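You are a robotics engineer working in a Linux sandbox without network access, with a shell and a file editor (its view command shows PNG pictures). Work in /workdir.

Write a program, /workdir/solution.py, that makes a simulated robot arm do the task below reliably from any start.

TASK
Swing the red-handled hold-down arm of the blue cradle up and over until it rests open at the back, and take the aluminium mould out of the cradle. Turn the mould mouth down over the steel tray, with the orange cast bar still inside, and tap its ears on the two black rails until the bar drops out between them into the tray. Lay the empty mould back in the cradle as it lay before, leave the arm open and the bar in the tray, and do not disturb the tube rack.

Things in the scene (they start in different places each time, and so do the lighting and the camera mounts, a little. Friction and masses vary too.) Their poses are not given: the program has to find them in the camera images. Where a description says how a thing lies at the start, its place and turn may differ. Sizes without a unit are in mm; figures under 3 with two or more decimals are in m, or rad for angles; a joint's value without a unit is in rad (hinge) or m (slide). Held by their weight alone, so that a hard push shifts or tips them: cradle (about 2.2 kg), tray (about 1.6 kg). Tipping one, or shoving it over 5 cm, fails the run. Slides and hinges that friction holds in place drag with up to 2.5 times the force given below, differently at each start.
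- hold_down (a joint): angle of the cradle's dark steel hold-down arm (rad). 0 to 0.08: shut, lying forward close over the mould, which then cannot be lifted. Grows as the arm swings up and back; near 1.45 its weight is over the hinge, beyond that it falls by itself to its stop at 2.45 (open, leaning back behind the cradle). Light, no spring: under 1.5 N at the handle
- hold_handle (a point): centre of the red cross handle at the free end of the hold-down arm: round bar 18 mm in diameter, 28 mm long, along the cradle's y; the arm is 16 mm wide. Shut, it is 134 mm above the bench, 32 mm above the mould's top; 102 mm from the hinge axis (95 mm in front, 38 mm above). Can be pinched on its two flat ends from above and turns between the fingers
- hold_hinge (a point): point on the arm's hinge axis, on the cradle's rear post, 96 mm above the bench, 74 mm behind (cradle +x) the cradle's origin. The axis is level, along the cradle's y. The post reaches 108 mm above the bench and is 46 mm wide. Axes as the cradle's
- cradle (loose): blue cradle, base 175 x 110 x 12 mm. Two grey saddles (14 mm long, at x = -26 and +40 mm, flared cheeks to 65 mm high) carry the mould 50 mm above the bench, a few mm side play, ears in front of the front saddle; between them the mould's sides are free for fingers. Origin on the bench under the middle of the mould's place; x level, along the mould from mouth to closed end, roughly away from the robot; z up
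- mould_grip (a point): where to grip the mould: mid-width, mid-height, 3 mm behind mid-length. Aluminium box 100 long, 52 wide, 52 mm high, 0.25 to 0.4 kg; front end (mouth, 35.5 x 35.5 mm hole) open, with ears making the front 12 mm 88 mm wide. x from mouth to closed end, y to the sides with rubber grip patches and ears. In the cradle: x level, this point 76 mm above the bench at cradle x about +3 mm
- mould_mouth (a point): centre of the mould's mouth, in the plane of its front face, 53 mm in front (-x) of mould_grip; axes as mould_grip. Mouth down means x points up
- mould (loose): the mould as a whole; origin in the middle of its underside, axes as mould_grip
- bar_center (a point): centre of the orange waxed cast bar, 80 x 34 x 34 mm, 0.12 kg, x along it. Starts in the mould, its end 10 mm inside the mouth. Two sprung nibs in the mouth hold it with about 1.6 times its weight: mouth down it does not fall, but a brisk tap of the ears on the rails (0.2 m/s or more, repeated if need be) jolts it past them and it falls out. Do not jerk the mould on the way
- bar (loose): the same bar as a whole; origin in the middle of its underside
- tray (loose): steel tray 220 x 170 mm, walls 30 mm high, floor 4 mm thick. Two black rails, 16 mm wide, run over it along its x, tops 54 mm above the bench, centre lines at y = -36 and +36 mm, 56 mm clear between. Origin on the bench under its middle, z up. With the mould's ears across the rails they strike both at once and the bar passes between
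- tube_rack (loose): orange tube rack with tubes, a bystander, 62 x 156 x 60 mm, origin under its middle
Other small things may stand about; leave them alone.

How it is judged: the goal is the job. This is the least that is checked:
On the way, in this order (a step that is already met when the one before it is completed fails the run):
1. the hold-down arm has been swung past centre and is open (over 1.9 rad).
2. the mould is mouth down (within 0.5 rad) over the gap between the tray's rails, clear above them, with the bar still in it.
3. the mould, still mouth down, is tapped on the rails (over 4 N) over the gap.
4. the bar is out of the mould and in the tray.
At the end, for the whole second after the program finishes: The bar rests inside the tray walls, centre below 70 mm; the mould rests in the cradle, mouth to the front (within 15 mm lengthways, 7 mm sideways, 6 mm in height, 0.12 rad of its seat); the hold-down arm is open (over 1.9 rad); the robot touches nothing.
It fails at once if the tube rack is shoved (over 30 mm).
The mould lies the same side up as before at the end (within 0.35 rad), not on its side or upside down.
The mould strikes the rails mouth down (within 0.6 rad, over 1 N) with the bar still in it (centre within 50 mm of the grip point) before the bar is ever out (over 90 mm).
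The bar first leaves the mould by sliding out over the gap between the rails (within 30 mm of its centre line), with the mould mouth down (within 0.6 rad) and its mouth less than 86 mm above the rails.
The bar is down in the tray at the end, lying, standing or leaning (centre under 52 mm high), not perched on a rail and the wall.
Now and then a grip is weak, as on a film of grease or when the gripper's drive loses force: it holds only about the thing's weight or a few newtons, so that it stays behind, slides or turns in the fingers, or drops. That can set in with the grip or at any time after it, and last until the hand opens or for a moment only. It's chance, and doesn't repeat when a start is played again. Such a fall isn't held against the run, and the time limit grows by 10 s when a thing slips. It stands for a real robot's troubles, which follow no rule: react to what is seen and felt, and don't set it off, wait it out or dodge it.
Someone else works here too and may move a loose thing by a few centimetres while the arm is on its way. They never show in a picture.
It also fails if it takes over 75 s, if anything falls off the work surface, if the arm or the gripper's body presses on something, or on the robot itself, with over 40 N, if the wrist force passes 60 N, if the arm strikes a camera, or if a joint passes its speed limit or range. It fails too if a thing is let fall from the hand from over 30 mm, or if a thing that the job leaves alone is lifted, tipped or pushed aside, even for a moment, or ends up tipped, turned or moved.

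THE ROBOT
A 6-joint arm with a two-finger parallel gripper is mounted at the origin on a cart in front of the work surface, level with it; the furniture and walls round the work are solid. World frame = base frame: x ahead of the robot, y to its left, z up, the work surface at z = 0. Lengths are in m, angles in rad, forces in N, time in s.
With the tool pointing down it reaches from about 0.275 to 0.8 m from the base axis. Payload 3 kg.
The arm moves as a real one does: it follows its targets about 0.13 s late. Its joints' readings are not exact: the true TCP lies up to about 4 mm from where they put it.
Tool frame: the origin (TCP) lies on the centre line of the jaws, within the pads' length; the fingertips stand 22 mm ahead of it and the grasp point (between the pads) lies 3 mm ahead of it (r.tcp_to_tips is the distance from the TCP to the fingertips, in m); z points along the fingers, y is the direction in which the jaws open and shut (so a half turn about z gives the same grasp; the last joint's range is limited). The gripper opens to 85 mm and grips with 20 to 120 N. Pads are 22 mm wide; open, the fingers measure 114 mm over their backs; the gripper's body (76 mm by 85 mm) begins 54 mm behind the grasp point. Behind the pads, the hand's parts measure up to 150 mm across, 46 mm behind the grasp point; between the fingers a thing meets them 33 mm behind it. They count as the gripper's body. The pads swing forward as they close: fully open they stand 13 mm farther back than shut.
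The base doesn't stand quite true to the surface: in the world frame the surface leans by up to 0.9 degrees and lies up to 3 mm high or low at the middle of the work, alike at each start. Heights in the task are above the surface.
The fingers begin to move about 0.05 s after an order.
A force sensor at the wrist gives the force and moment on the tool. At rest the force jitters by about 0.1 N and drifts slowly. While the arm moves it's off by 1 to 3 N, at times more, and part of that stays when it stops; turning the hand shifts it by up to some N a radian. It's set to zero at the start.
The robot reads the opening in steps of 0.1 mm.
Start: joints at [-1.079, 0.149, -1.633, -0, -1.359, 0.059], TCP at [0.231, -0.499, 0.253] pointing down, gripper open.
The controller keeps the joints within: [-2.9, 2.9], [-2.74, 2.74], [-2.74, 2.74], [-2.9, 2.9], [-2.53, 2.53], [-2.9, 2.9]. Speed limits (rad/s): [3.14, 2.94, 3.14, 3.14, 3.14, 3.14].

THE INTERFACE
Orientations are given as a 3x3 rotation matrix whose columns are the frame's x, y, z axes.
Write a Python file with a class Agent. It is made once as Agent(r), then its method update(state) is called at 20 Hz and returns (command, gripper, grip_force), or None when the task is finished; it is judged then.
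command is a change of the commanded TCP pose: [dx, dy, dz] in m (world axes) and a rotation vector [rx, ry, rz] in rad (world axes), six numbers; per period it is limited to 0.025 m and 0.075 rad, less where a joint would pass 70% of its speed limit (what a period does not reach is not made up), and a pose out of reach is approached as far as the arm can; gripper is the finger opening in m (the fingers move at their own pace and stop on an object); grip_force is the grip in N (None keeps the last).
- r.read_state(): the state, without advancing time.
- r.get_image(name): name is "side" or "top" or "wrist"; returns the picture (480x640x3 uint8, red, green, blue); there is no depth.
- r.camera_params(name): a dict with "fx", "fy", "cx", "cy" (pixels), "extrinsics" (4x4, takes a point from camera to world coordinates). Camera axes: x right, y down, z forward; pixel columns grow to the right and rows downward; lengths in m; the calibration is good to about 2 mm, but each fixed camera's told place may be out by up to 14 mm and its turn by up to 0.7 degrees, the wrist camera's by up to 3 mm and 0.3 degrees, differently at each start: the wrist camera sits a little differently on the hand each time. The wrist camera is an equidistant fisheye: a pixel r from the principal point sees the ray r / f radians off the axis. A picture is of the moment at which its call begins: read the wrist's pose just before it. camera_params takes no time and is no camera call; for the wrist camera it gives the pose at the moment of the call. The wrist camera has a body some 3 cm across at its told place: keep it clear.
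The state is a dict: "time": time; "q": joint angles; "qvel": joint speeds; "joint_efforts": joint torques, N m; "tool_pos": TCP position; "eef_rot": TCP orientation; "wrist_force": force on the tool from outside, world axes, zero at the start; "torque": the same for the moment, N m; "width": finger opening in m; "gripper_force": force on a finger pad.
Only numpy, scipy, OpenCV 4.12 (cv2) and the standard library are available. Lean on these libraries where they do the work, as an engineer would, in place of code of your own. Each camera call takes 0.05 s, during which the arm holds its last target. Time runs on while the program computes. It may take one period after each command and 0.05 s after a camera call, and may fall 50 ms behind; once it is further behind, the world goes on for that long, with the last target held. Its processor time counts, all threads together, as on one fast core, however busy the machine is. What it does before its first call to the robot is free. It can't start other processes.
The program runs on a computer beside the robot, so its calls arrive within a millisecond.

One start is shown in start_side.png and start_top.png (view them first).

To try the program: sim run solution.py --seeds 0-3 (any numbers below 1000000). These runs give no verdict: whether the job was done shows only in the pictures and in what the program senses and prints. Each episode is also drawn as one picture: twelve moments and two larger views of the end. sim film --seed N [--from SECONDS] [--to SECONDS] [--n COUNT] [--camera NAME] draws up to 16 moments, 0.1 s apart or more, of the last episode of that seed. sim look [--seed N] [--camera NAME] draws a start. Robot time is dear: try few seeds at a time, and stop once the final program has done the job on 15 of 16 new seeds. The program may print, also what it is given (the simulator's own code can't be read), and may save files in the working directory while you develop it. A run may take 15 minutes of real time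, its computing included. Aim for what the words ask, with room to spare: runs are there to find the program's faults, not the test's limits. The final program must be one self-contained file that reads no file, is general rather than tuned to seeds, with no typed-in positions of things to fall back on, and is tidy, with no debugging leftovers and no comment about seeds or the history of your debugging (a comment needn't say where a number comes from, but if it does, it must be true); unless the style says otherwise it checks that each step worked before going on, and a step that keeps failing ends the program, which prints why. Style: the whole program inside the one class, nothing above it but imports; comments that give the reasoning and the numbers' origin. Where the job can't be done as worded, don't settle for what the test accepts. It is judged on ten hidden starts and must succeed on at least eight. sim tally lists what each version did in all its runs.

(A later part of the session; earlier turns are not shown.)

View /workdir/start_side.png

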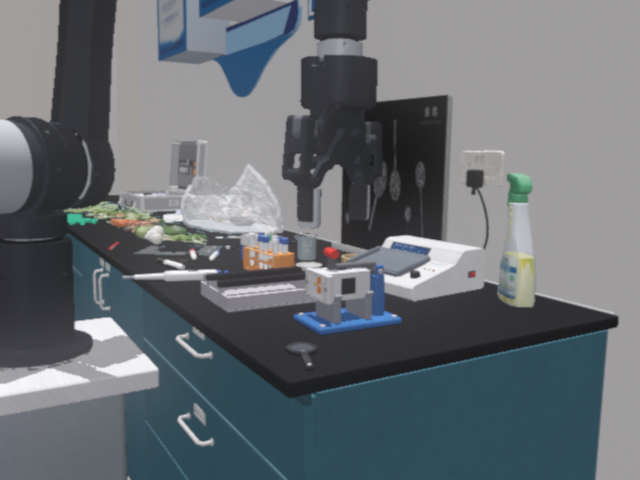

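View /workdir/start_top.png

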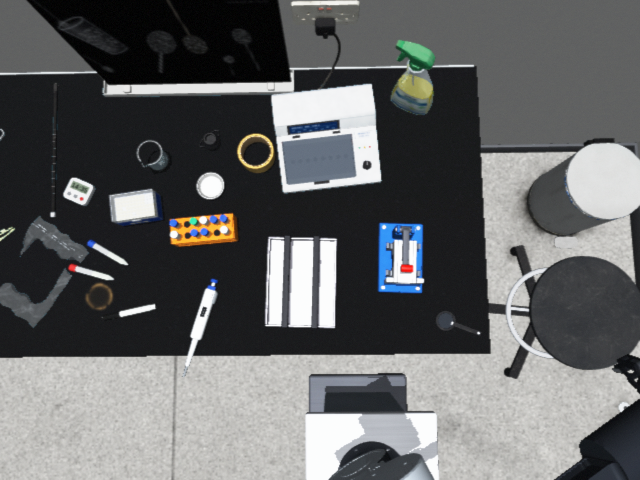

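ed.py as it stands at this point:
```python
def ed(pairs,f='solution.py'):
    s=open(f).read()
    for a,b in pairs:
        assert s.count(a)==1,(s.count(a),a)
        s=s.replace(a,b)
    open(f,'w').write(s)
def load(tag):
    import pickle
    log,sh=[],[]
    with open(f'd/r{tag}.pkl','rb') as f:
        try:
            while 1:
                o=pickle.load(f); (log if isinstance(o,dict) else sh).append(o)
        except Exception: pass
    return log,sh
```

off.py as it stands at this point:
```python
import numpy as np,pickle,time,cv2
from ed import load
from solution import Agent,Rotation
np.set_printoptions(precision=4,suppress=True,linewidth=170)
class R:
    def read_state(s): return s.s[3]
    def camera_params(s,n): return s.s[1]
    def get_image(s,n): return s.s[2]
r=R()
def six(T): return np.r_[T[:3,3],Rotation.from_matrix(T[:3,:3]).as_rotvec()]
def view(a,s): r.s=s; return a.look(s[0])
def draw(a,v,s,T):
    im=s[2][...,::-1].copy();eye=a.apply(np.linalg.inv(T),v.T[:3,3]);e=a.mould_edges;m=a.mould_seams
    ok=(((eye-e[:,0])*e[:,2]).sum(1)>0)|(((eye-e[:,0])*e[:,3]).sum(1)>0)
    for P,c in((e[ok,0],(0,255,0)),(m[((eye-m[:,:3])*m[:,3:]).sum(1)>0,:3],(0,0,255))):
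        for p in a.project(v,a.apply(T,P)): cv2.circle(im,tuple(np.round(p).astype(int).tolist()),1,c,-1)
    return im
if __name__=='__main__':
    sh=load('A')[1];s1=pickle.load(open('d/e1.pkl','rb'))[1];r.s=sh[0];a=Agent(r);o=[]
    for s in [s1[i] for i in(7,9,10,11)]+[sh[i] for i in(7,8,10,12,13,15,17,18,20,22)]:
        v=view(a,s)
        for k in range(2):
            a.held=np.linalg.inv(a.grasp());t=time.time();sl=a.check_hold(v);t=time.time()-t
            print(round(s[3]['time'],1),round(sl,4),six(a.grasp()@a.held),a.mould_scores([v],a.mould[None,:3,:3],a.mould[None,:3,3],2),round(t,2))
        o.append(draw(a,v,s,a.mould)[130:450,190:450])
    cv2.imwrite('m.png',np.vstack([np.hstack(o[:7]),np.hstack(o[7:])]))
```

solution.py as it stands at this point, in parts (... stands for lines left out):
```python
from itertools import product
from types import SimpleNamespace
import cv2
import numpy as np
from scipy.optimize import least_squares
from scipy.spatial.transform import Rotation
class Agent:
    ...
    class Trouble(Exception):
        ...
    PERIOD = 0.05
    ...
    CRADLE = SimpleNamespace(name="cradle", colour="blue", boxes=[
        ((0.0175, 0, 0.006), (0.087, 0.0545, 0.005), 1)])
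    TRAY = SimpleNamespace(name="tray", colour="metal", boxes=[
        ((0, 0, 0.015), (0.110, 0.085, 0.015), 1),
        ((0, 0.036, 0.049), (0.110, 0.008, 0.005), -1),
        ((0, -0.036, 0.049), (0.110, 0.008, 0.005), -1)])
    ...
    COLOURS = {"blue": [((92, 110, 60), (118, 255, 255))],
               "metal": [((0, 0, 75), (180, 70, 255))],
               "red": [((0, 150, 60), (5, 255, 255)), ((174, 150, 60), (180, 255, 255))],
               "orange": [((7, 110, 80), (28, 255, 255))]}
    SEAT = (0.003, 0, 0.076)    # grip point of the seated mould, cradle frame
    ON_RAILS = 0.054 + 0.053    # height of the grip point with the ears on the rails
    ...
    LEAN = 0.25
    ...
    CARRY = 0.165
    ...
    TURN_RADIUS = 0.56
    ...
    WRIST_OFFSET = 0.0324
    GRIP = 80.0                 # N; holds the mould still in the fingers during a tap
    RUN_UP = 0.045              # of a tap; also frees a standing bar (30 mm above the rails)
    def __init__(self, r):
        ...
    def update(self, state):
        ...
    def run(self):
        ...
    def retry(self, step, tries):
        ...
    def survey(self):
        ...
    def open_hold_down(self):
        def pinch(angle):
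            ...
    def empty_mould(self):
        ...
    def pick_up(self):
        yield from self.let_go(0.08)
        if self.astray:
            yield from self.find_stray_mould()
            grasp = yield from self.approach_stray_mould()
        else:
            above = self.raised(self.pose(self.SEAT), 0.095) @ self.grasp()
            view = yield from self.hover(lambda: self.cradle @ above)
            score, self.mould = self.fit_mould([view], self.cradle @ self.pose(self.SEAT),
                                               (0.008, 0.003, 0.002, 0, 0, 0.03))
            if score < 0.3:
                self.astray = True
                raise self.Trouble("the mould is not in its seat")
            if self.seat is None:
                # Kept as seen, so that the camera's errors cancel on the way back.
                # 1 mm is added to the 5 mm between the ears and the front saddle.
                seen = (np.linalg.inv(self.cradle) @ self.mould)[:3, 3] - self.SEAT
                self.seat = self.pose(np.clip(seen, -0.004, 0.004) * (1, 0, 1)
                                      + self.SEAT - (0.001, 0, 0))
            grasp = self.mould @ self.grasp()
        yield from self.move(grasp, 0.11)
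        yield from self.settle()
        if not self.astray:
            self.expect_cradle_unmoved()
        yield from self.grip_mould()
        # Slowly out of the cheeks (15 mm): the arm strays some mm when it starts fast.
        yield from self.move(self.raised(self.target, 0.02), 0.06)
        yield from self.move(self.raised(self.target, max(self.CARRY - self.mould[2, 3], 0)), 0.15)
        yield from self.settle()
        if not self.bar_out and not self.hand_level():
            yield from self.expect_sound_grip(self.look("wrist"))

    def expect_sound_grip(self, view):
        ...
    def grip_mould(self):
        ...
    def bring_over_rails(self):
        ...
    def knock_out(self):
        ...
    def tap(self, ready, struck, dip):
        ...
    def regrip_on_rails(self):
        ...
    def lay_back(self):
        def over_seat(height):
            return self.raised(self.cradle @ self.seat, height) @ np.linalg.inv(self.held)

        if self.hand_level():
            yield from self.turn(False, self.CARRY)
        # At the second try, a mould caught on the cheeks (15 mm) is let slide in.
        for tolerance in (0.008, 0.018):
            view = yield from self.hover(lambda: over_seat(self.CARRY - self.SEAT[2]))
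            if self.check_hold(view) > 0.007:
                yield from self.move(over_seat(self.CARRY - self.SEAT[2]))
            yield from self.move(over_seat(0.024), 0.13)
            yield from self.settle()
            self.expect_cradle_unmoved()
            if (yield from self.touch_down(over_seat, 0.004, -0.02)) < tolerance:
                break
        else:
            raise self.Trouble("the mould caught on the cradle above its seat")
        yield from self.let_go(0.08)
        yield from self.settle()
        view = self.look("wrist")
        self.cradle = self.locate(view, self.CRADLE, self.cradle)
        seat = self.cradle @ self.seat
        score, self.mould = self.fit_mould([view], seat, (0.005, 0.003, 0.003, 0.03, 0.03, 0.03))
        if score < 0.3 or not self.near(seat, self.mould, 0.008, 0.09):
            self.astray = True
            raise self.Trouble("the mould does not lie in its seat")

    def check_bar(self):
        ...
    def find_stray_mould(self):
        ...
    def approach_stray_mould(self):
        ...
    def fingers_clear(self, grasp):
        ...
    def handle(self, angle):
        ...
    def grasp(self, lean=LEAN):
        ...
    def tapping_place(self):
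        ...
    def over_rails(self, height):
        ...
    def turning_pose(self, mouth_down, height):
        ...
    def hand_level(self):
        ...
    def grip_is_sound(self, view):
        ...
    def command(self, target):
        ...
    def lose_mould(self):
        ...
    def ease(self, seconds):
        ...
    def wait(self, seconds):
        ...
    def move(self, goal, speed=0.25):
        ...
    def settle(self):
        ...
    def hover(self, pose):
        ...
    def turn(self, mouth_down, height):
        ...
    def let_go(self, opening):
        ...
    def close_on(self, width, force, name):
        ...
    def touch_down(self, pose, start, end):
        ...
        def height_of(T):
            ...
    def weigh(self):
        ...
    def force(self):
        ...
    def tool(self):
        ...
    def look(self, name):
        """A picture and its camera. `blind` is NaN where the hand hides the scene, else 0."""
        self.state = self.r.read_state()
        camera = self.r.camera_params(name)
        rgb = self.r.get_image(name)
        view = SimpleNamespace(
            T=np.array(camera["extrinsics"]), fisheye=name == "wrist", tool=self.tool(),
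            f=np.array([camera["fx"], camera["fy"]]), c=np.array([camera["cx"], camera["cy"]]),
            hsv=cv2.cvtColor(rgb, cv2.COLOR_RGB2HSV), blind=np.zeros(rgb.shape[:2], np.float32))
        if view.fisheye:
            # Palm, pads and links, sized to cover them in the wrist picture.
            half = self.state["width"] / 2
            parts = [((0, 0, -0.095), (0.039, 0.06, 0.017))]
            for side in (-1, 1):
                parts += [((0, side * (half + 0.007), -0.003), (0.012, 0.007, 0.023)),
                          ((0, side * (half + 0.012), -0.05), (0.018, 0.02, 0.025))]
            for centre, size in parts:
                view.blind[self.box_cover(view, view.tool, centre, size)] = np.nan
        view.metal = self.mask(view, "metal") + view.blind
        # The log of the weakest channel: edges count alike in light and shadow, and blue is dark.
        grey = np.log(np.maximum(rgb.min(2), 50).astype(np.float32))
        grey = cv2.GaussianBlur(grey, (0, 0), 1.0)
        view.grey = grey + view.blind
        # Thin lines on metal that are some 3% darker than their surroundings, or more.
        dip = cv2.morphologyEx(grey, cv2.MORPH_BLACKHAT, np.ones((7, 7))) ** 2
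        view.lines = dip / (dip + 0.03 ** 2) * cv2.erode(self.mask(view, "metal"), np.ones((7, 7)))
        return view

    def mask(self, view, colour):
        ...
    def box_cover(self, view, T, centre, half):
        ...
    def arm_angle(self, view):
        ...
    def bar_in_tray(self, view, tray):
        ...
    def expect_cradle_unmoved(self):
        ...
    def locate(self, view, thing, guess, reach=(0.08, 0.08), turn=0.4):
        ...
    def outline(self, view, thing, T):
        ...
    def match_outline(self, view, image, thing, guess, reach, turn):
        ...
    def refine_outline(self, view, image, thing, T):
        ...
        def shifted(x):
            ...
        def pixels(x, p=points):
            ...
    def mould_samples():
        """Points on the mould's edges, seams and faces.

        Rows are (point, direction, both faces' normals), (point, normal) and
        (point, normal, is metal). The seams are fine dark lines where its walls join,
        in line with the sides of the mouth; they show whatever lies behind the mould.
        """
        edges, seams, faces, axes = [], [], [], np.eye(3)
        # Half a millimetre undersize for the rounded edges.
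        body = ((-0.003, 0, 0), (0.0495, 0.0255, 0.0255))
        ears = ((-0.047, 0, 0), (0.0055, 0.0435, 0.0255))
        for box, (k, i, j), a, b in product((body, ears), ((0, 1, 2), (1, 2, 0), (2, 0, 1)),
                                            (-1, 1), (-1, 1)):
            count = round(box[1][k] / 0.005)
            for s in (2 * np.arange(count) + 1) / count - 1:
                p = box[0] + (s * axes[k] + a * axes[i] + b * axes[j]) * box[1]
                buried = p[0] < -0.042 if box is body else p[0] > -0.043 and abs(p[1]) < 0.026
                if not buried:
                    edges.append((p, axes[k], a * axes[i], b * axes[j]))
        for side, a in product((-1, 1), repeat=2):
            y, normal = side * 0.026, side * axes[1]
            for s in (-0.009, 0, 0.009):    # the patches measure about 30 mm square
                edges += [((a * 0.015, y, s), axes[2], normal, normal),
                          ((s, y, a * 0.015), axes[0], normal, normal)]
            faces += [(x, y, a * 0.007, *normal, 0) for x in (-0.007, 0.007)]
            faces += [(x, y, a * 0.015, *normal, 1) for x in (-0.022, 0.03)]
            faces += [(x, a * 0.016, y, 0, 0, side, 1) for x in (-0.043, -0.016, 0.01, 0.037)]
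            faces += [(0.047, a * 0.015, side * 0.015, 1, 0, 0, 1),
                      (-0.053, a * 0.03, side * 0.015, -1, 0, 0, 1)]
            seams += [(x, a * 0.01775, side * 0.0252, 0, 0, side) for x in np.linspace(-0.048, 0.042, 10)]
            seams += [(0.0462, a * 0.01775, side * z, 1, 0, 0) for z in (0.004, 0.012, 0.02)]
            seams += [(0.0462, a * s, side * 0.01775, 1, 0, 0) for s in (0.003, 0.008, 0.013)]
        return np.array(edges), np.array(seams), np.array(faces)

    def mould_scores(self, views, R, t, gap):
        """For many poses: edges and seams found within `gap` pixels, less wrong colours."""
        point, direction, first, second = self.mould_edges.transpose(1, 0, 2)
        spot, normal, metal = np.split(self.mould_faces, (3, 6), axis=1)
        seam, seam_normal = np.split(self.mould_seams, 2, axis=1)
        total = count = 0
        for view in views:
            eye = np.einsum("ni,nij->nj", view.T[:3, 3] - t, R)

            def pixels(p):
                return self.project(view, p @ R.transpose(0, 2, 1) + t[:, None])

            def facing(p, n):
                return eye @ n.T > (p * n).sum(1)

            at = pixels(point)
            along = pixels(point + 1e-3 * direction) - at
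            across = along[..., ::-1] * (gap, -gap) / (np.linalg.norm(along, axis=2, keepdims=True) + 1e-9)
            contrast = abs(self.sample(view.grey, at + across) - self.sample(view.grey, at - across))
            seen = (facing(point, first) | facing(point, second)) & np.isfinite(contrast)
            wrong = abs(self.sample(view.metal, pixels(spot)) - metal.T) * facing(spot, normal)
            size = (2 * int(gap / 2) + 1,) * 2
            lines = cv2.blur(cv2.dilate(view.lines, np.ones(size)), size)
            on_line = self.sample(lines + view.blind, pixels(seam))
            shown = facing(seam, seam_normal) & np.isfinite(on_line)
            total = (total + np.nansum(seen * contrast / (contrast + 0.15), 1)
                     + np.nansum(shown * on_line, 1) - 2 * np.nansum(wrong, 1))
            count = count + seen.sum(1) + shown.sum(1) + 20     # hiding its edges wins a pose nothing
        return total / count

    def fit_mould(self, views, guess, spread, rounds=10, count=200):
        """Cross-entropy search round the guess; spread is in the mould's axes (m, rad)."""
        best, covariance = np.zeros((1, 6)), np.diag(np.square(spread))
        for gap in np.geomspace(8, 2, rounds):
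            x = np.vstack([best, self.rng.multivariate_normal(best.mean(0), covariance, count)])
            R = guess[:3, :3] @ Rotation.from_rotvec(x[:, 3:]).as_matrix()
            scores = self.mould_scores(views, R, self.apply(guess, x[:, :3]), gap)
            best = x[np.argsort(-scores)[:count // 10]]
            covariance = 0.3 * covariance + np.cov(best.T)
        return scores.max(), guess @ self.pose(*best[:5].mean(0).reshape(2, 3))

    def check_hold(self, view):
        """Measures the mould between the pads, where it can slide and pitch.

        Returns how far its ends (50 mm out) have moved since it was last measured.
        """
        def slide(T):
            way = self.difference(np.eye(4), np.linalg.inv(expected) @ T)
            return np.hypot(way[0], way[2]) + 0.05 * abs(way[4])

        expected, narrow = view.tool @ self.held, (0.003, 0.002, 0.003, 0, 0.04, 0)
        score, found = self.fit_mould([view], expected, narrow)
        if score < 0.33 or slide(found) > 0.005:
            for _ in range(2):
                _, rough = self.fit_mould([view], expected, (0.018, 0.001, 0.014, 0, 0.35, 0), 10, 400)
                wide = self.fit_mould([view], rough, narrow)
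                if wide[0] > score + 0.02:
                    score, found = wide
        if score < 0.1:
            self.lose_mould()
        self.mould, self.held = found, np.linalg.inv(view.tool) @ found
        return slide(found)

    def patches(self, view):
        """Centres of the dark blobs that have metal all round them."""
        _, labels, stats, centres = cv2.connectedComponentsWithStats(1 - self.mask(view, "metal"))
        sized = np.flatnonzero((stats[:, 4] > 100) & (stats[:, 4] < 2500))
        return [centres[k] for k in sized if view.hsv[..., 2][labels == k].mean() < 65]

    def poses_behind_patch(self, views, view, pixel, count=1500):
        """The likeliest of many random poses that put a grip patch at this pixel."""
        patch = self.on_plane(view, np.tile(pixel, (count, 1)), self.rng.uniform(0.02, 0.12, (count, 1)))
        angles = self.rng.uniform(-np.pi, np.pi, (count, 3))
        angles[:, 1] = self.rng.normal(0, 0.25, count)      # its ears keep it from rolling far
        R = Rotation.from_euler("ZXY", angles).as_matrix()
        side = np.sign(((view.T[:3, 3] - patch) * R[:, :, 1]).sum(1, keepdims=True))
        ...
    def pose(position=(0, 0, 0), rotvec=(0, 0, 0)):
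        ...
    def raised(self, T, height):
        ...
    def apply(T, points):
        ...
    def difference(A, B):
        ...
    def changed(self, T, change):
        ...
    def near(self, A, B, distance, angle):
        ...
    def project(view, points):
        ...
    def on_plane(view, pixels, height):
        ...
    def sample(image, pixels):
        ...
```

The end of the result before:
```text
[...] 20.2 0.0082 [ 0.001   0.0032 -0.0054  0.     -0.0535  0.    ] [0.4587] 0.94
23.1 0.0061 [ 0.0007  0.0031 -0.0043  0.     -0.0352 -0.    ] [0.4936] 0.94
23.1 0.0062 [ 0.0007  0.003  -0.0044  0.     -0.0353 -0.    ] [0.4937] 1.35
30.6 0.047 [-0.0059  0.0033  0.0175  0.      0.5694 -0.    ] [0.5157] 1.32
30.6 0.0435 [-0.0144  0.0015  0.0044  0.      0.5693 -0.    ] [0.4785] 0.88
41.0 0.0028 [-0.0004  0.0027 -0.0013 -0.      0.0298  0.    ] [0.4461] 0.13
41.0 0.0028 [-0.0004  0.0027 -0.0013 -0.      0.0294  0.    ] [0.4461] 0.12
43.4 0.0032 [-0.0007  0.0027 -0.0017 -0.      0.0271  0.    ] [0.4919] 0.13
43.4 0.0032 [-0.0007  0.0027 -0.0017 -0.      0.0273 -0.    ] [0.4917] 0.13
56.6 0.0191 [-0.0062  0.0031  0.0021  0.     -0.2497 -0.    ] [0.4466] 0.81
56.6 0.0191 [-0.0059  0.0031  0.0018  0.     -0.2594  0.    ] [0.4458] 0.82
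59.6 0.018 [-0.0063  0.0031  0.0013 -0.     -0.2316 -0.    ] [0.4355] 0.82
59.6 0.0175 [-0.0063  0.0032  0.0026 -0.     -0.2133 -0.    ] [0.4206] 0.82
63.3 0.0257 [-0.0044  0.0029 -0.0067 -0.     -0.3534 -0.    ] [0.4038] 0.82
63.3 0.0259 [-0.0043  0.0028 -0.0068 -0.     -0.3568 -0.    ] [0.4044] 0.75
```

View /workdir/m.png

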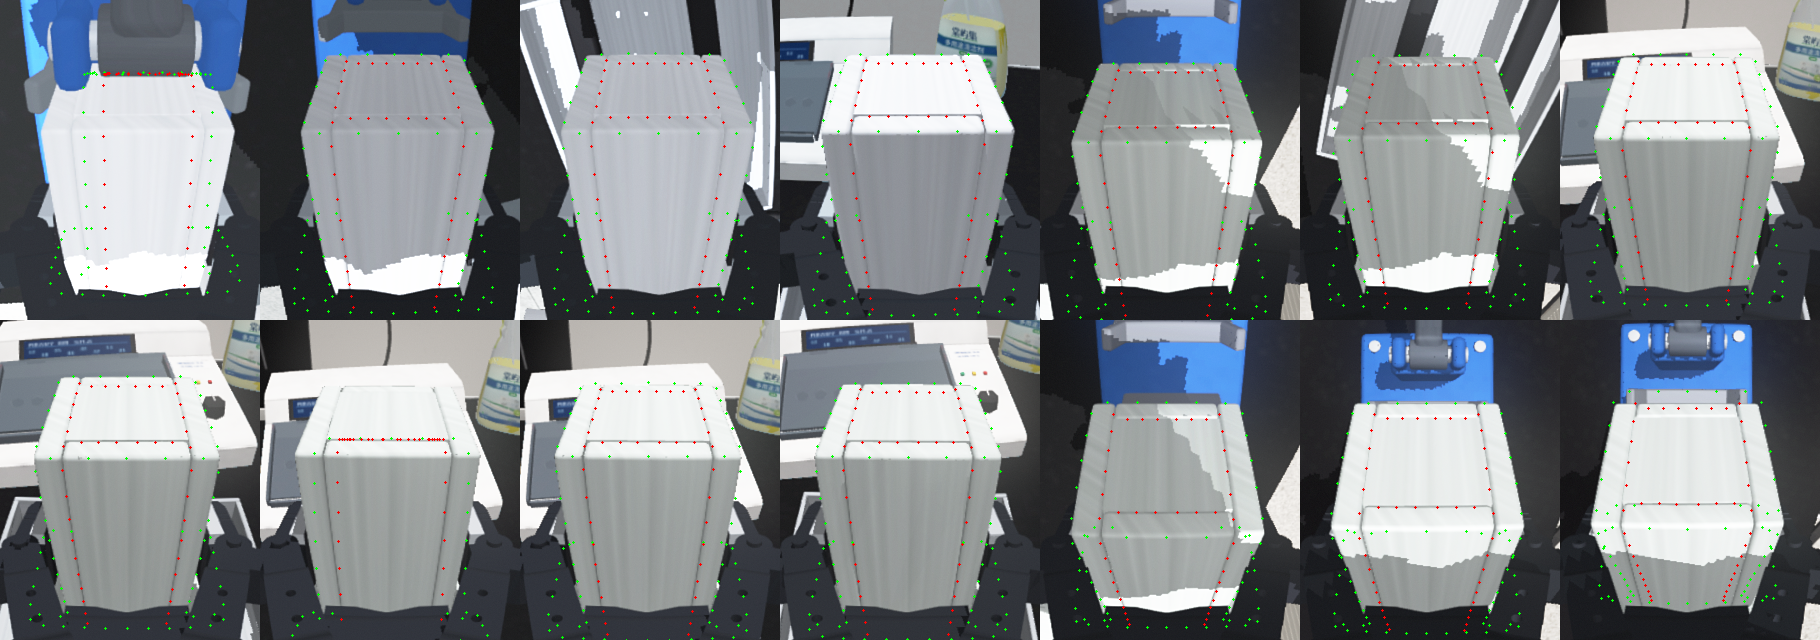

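```bash
cd /workdir; python3 - <<'E'
from ed import ed
s=open('solution.py').read()
def block(a,b): return s[s.index(a):s.index(b)]
ed([(block("    def mould_scores","    def patches"),'''    def mould_scores(self, views, R, t, gap):
        """For many poses: edges and seams found within `gap` pixels, less wrong colours."""
        point, direction, first, second = self.mould_edges.transpose(1, 0, 2)
        spot, normal, metal = np.split(self.mould_faces, (3, 6), axis=1)
        seam, seam_normal = np.split(self.mould_seams, 2, axis=1)
        total = count = 0
        for view in views:
            eye = np.einsum("ni,nij->nj", view.T[:3, 3] - t, R)

            def pixels(p):
                return self.project(view, p @ R.transpose(0, 2, 1) + t[:, None])

            def facing(p, n):
                """1 on a face in good view, fading to 0 as it is seen edge on."""
                cosine = (eye @ n.T - (p * n).sum(1)) / np.linalg.norm(eye, axis=1, keepdims=True)
                return np.clip(cosine / 0.3, 0, 1)

            at = pixels(point)
            along = pixels(point + 1e-3 * direction) - at
            across = along[..., ::-1] * (gap, -gap) / (np.hypot(along[..., :1], along[..., 1:]) + 1e-9)
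            contrast = abs(self.sample(view.grey, at + across) - self.sample(view.grey, at - across))
            seen = np.maximum(facing(point, first), facing(point, second)) * np.isfinite(contrast)
            on_line = self.sample(view.lines[min(int(gap / 3), 2)], pixels(seam))
            shown = facing(seam, seam_normal) * np.isfinite(on_line)
            wrong = abs(self.sample(view.metal, pixels(spot)) - metal.T) * facing(spot, normal)
            total = (total + np.nansum(seen * contrast / (contrast + 0.15), 1)
                     + np.nansum(shown * on_line, 1) - 2 * np.nansum(wrong, 1))
            count = count + seen.sum(1) + shown.sum(1) + 50     # hiding its edges wins a pose nothing
        return total / count

    def fit_mould(self, views, guess, spread, rounds=10, count=200):
        """Cross-entropy search round the guess; spread is in the mould's axes (m, rad).

        It pivots about the top rear edge, the part that the wrist camera sees best.
        """
        pivot = np.array([0.047, 0, 0.026])
        best, covariance = np.zeros((1, 6)), np.diag(np.square(spread))
        for gap in np.geomspace(8, 2, rounds):
            x = np.vstack([best, self.rng.multivariate_normal(best.mean(0), covariance, count)])
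            R = guess[:3, :3] @ Rotation.from_rotvec(x[:, 3:]).as_matrix()
            scores = self.mould_scores(views, R, self.apply(guess, pivot + x[:, :3]) - R @ pivot, gap)
            best = x[np.argsort(-scores)[:count // 10]]
            covariance = 0.3 * covariance + np.cov(best.T)
        x = best[:5].mean(0)
        return scores.max(), guess @ self.pose(pivot + x[:3], x[3:]) @ self.pose(-pivot)

    def check_hold(self, view):
        """Measures the mould between the pads, where it can slide and pitch.

        Returns how far its ends (50 mm out) have moved since it was last measured.
        """
        def slide(T):
            way = self.difference(np.eye(4), np.linalg.inv(expected) @ T)
            return np.hypot(way[0], way[2]) + 0.05 * abs(way[4])

        expected, narrow = view.tool @ self.held, (0.003, 0.002, 0.003, 0, 0.05, 0)
        score, found = self.fit_mould([view], expected, narrow)
        if score < 0.22 or slide(found) > 0.005:
            rough = [self.fit_mould([view], expected @ self.pose(rotvec=(0, pitch, 0)),
                                    (0.015, 0.0007, 0.012, 0, 0.06, 0), 6, 150)
                     for pitch in np.arange(-0.8, 0.81, 0.2)]
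            for _, T in sorted(rough, key=lambda fit: -fit[0])[:2]:
                wide = self.fit_mould([view], T, narrow)
                if wide[0] > score + 0.02:
                    score, found = wide
        if score < 0.1:
            self.lose_mould()
        self.mould, self.held = found, np.linalg.inv(view.tool) @ found
        return slide(found)

'''),
('''        view.lines = dip / (dip + 0.03 ** 2) * cv2.erode(self.mask(view, "metal"), np.ones((7, 7)))
''','''        lines = dip / (dip + 0.03 ** 2) * cv2.erode(self.mask(view, "metal"), np.ones((7, 7)))
        view.lines = [cv2.blur(cv2.dilate(lines, np.ones((n, n))), (n, n)) + view.blind for n in (3, 5, 9)]
'''),("or more.\n","or more,\n        # widened by three amounts for a search from coarse to fine.\n"),
("np.linspace(-0.048, 0.042, 10)","np.linspace(-0.048, 0.042, 16)"),("(0.004, 0.012, 0.02)","(0.003, 0.009, 0.015, 0.021)")])
E
OMP_NUM_THREADS=1 python3 off.py
```

View /workdir/m.png

```text
12.4 0.0054 [-0.0001  0.      0.0007 -0.      0.0957 -0.    ] [0.1658] 0.77
12.4 0.005 [-0.0002 -0.      0.0004 -0.      0.0922 -0.    ] [0.1668] 0.74
13.9 0.0038 [ 0.003   0.0001 -0.0022  0.     -0.0009  0.    ] [0.2721] 0.1
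13.9 0.0039 [ 0.0031  0.0001 -0.0022  0.     -0.0031  0.    ] [0.272] 0.09
15.8 0.004 [ 0.0027  0.0001 -0.0026  0.      0.0042  0.    ] [0.2295] 0.11
15.8 0.0039 [ 0.0028  0.0001 -0.0026  0.     -0.0018  0.    ] [0.2284] 0.17
19.2 0.0048 [ 0.0028  0.0001 -0.0028  0.     -0.0173 -0.    ] [0.3543] 0.16
19.2 0.0048 [ 0.0028  0.0001 -0.0028  0.     -0.0161 -0.    ] [0.3545] 0.14
14.9 0.0011 [-0.      0.0032  0.0005 -0.      0.0123  0.    ] [0.3631] 0.12
14.9 0.0011 [-0.      0.0032  0.0005 -0.      0.0127  0.    ] [0.3633] 0.15
16.5 0.0074 [ 0.0007  0.0032 -0.0053 -0.     -0.0408  0.    ] [0.336] 1.03
16.5 0.0075 [ 0.0007  0.0031 -0.0053 -0.     -0.0426  0.    ] [0.3357] 0.82
20.2 0.0087 [ 0.0011  0.0032 -0.0056  0.     -0.0591  0.    ] [0.3546] 0.85
20.2 0.0093 [ 0.001   0.0032 -0.006   0.     -0.0633  0.    ] [0.3551] 0.83
23.1 0.0077 [ 0.0005  0.0031 -0.0054  0.     -0.0445 -0.    ] [0.3833] 0.84
23.1 0.0077 [ 0.0006  0.0031 -0.0054  0.     -0.045  -0.    ] [0.3833] 0.86
30.6 0.0062 [-0.0002  0.0026 -0.0053 -0.     -0.0162 -0.    ] [0.3495] 0.84
30.6 0.0042 [-0.0005  0.0027 -0.0039  0.      0.005  -0.    ] [0.3385] 0.12
41.0 0.0029 [-0.0004  0.0026 -0.0016 -0.      0.0251  0.    ] [0.3455] 0.12
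41.0 0.0028 [-0.0004  0.0027 -0.0013 -0.      0.0284  0.    ] [0.3456] 0.11
43.4 0.0031 [-0.0007  0.0027 -0.0017 -0.      0.0258 -0.    ] [0.3777] 0.1
43.4 0.0032 [-0.0008  0.0027 -0.0019 -0.      0.0246  0.    ] [0.3778] 0.1
56.6 0.0188 [-0.0057  0.0031  0.0025  0.     -0.2516 -0.    ] [0.3133] 0.75
56.6 0.0189 [-0.0057  0.0031  0.0022  0.     -0.256   0.    ] [0.3132] 0.8
59.6 0.018 [-0.0064  0.0031  0.001  -0.     -0.2315 -0.    ] [0.3113] 0.85
59.6 0.0187 [-0.0061  0.003  -0.     -0.     -0.2519 -0.    ] [0.3109] 0.85
63.3 0.0108 [-0.0053  0.0028 -0.0039 -0.     -0.0857 -0.    ] [0.2787] 0.8
63.3 0.0111 [-0.0052  0.0027 -0.0038 -0.     -0.0927 -0.    ] [0.2788] 0.77
```

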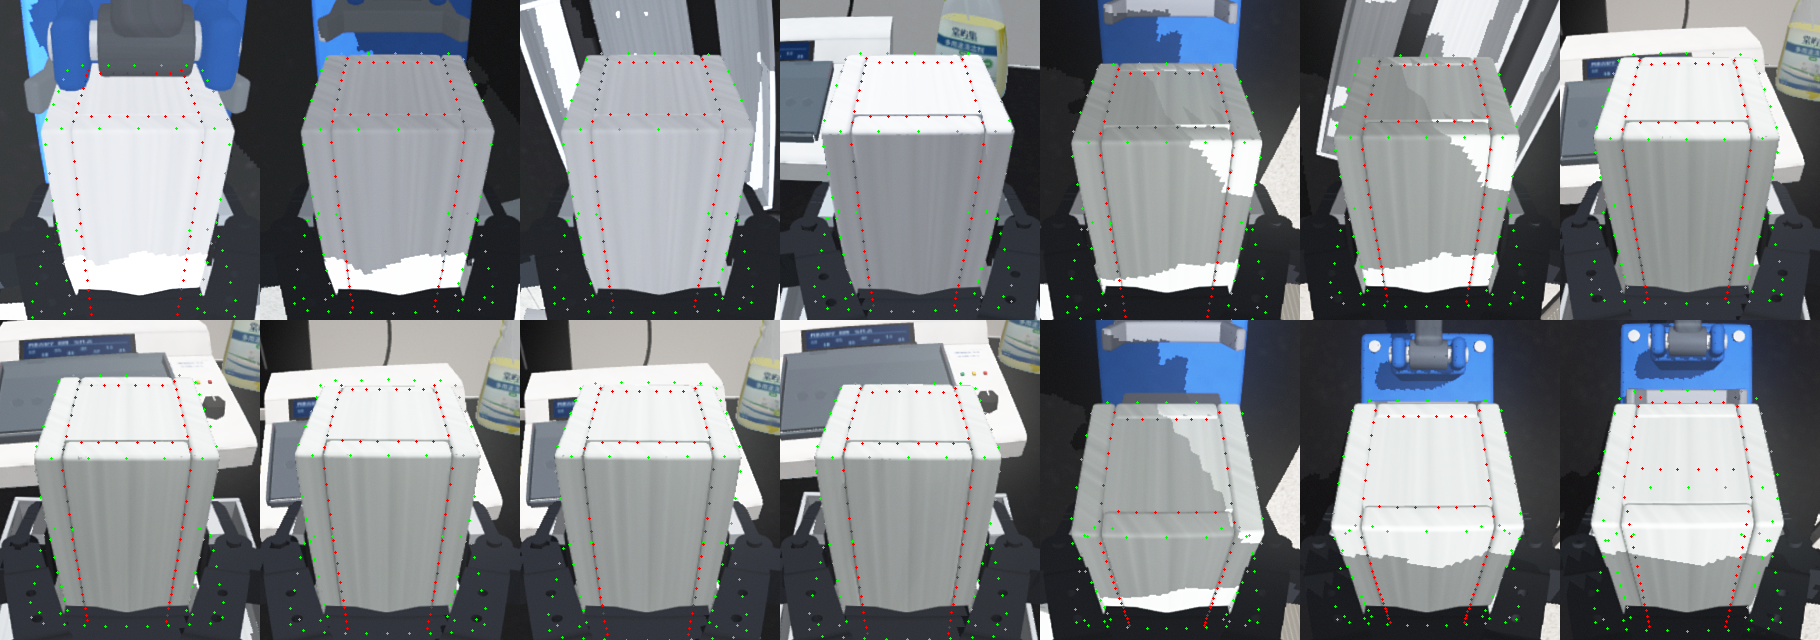

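```bash
cd /workdir; sed -i 's/if score < 0.3:/if score < 0.25:/; s/if score < 0.3 or/if score < 0.25 or/; s/score < 0.22 or slide/score < 0.2 or slide/' solution.py; cat solution.py tail.py > dbg.py; sim run dbg.py --seeds 0-2
```

```text
seed 0: ran (38.12 s, 0.32 s of it while the program computed)
  peaks (forces smoothed over 0.04 s; joint_speed as a share of its limit): {'wrist_N': 30.0, 'joint_speed': 0.51}
  printed:
    tag 826
    0.05 0 cradle [ 0.4863  0.1959  0.     -0.2915] 0.96
    0.05 0 tray [ 0.5377 -0.0795  0.      0.1068] 0.95
    3.44 1 cradle [ 0.4756  0.1938 -0.0019 -0.2956] 0.75
    4.04 2 cradle [ 0.4755  0.1937 -0.0019 -0.2944] 0.75
    4.04 arm 0.24000000000000007
    5.04 3 cradle [ 0.4754  0.1936 -0.0032 -0.2949] 0.76
    10.09 arm 2.4800000000000004
    11.44 5 cradle [ 0.4726  0.1958 -0.0018 -0.2986] 0.75
    11.44 5 mould 0.47 [ 0.0029 -0.001  -0.0012  0.      0.      0.0017]
    12.89 6 cradle [ 0.4727  0.1956 -0.0034 -0.2986] 0.48
    15.59 7 mould 0.26 [ 0.     -0.0001 -0.0003  0.      0.0028  0.    ]
    17.34 8 mould 0.22 [-0.     -0.      0.     -0.      0.0002 -0.    ]
    17.34 8 tray [ 0.528  -0.0805 -0.0042  0.1113] 0.89
    20.45 9 tray [ 0.5387 -0.0791  0.      0.1034] 0.69
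    20.50 10 mould 0.36 [ 0.0004  0.0001 -0.0002 -0.     -0.0164  0.    ]
    21.20 weigh 8.45 [-0.2218  1.4229 -0.0438]
    24.15 touch -0.0026
    25.55 weigh 8.52 [-0.2357  1.4371 -0.0398]
    28.10 weigh 7.13 [-0.2004  1.2222 -0.0149]
    28.10 11 mould 0.35 [-0.0001 -0.0001 -0.0002  0.     -0.0024 -0.    ]
    32.35 12 cradle [ 0.4726  0.1959 -0.0023 -0.2996] 0.87
    32.35 12 mould 0.26 [-0.0001  0.      0.0002  0.      0.0143 -0.    ]
    33.52 13 cradle [ 0.4727  0.1956 -0.0032 -0.298 ] 0.78
    35.12 touch 0.0002
    36.67 14 cradle [ 0.4726  0.1958 -0.0015 -0.2975] 0.74
    36.67 14 mould 0.46 [ 0.0013 -0.     -0.0003  0.009  -0.0081 -0.0034]
    Done: the bar is in the tray, the mould is seated, the arm is open.
    F>20: [(13.8, 25), (25.9, 46)] qmax [1.0791 0.4971 2.5981 0.5408 1.483  0.7746]
seed 1: ran (37.63 s, 0.48 s of it while the program computed)
  peaks (forces smoothed over 0.04 s; joint_speed as a share of its limit): {'wrist_N': 36.17, 'joint_speed': 0.55}
  printed:
    tag 075
    0.05 0 cradle [ 0.5457 -0.1444  0.      0.2685] 0.92
    0.05 0 tray [ 0.5406  0.1088  0.     -0.0475] 0.95
    2.44 1 cradle [ 0.5507 -0.1628 -0.0053  0.2659] 0.72
    3.09 2 cradle [ 0.5511 -0.1629 -0.0056  0.265 ] 0.76
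    3.09 arm 0.18000000000000002
    4.14 3 cradle [ 0.5511 -0.163  -0.0063  0.2644] 0.76
    9.19 arm 2.4800000000000004
    10.59 5 cradle [ 0.549  -0.1632 -0.0052  0.2674] 0.76
    10.59 5 mould 0.54 [-0.0016 -0.0009 -0.0002  0.      0.     -0.0063]
    12.12 6 cradle [ 0.5493 -0.1632 -0.006   0.2697] 0.47
    14.88 7 mould 0.36 [ 0.0002  0.0027  0.0016 -0.      0.0132  0.    ]
    16.52 8 mould 0.31 [ 0.0002 -0.0001 -0.0017 -0.     -0.024  -0.    ]
    16.52 8 tray [ 0.5461  0.0905 -0.0036 -0.0475] 0.77
    20.28 9 tray [ 0.5407  0.1083  0.     -0.0445] 0.72
    20.33 10 mould 0.36 [-0.0001 -0.      0.001   0.      0.0141 -0.    ]
    21.03 weigh 3.11 [0.0047 1.3768 0.0289]
    23.78 touch -0.0012
    25.18 weigh 3.03 [-0.0342  1.3888  0.0199]
    27.73 weigh 2.1 [-0.0125  1.1786  0.0319]
    27.73 11 mould 0.36 [ 0.      0.      0.0002 -0.      0.002  -0.    ]
    31.98 12 cradle [ 0.5488 -0.1633 -0.0044  0.2685] 0.87
    31.98 12 mould 0.36 [-0.     -0.      0.0005 -0.      0.0099 -0.    ]
    33.08 13 cradle [ 0.549  -0.1633 -0.0057  0.2695] 0.69
    34.58 touch 0.0013
    36.18 14 cradle [ 0.5487 -0.1631 -0.0048  0.2659] 0.76
    36.18 14 mould 0.52 [ 0.001  -0.0006  0.0012  0.0032 -0.0406 -0.0031]
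    Done: the bar is in the tray, the mould is seated, the arm is open.
    F>20: [(13.0, 25), (25.5, 62)] qmax [1.0791 0.6874 2.5904 0.6895 1.4828 0.5158]
seed 2: ran (44.51 s, 0.41 s of it while the program computed)
  peaks (forces smoothed over 0.04 s; joint_speed as a share of its limit): {'wrist_N': 34.19, 'joint_speed': 0.51}; upsets: ['tray was moved 19 mm at 16.8 s']
  printed:
    tag 337
    0.05 0 cradle [ 0.5493  0.1956  0.     -0.2453] 0.97
    0.05 0 tray [ 0.5547 -0.0829  0.     -0.2245] 0.95
    3.48 1 cradle [ 0.533   0.1888 -0.0044 -0.2527] 0.78
    4.12 2 cradle [ 0.5328  0.1887 -0.0043 -0.2517] 0.77
    4.12 arm 0.20000000000000004
    5.12 3 cradle [ 0.5328  0.1889 -0.0048 -0.2528] 0.75
    10.22 arm 2.4800000000000004
    11.62 5 cradle [ 0.53    0.1897 -0.0039 -0.2555] 0.76
    11.62 5 mould 0.57 [ 0.0013 -0.0002  0.0001  0.      0.     -0.    ]
    13.13 6 cradle [ 0.5303  0.19   -0.0045 -0.2552] 0.49
    15.83 7 mould 0.37 [ 0.0009  0.0007  0.0025  0.      0.0212 -0.    ]
    17.48 8 mould 0.34 [ 0.0005  0.     -0.0019  0.     -0.0346 -0.    ]
    17.48 8 tray [ 0.5542 -0.0954 -0.0065 -0.2295] 0.89
    20.97 9 tray [ 0.5724 -0.0913  0.     -0.2303] 0.66
    23.87 10 mould 0.33 [-0.0001 -0.      0.0004 -0.      0.0072 -0.    ]
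    23.87 10 tray [ 0.5542 -0.0952 -0.0063 -0.2301] 0.86
    27.33 11 tray [ 0.5723 -0.0912  0.     -0.2312] 0.67
    27.38 12 mould 0.38 [-0.0008  0.0002 -0.0007  0.      0.0017  0.    ]
    28.08 weigh 3.36 [ 0.2897  1.3315 -0.0209]
    30.88 touch -0.0019
    32.28 weigh 3.56 [ 0.2829  1.3311 -0.0275]
    34.83 weigh 2.53 [ 0.2498  1.1212 -0.0399]
    34.83 13 mould 0.38 [-0.     -0.     -0.      0.     -0.0002  0.    ]
    39.08 14 cradle [ 0.5301  0.1897 -0.0041 -0.2541] 0.92
    39.08 14 mould 0.37 [ 0.0003 -0.0002  0.0018 -0.      0.019  -0.    ]
    40.18 15 cradle [ 0.5303  0.1899 -0.0043 -0.255 ] 0.76
    41.48 touch 0.0029
    43.03 16 cradle [ 0.5301  0.1895 -0.004  -0.2547] 0.75
    43.03 16 mould 0.56 [-0.0001 -0.0012 -0.0003 -0.0074  0.0004  0.0013]
    Done: the bar is in the tray, the mould is seated, the arm is open.
    F>20: [(14.0, 20), (32.6, 57)] qmax [1.0791 0.652  2.5838 0.3182 1.4851 0.6739]
seed 0 drawn, picture: /workdir/pics/film_9_0.png
seed 1 drawn, picture: /workdir/pics/film_9_1.png
seed 2 drawn, picture: /workdir/pics/film_9_2.png
3 run
```

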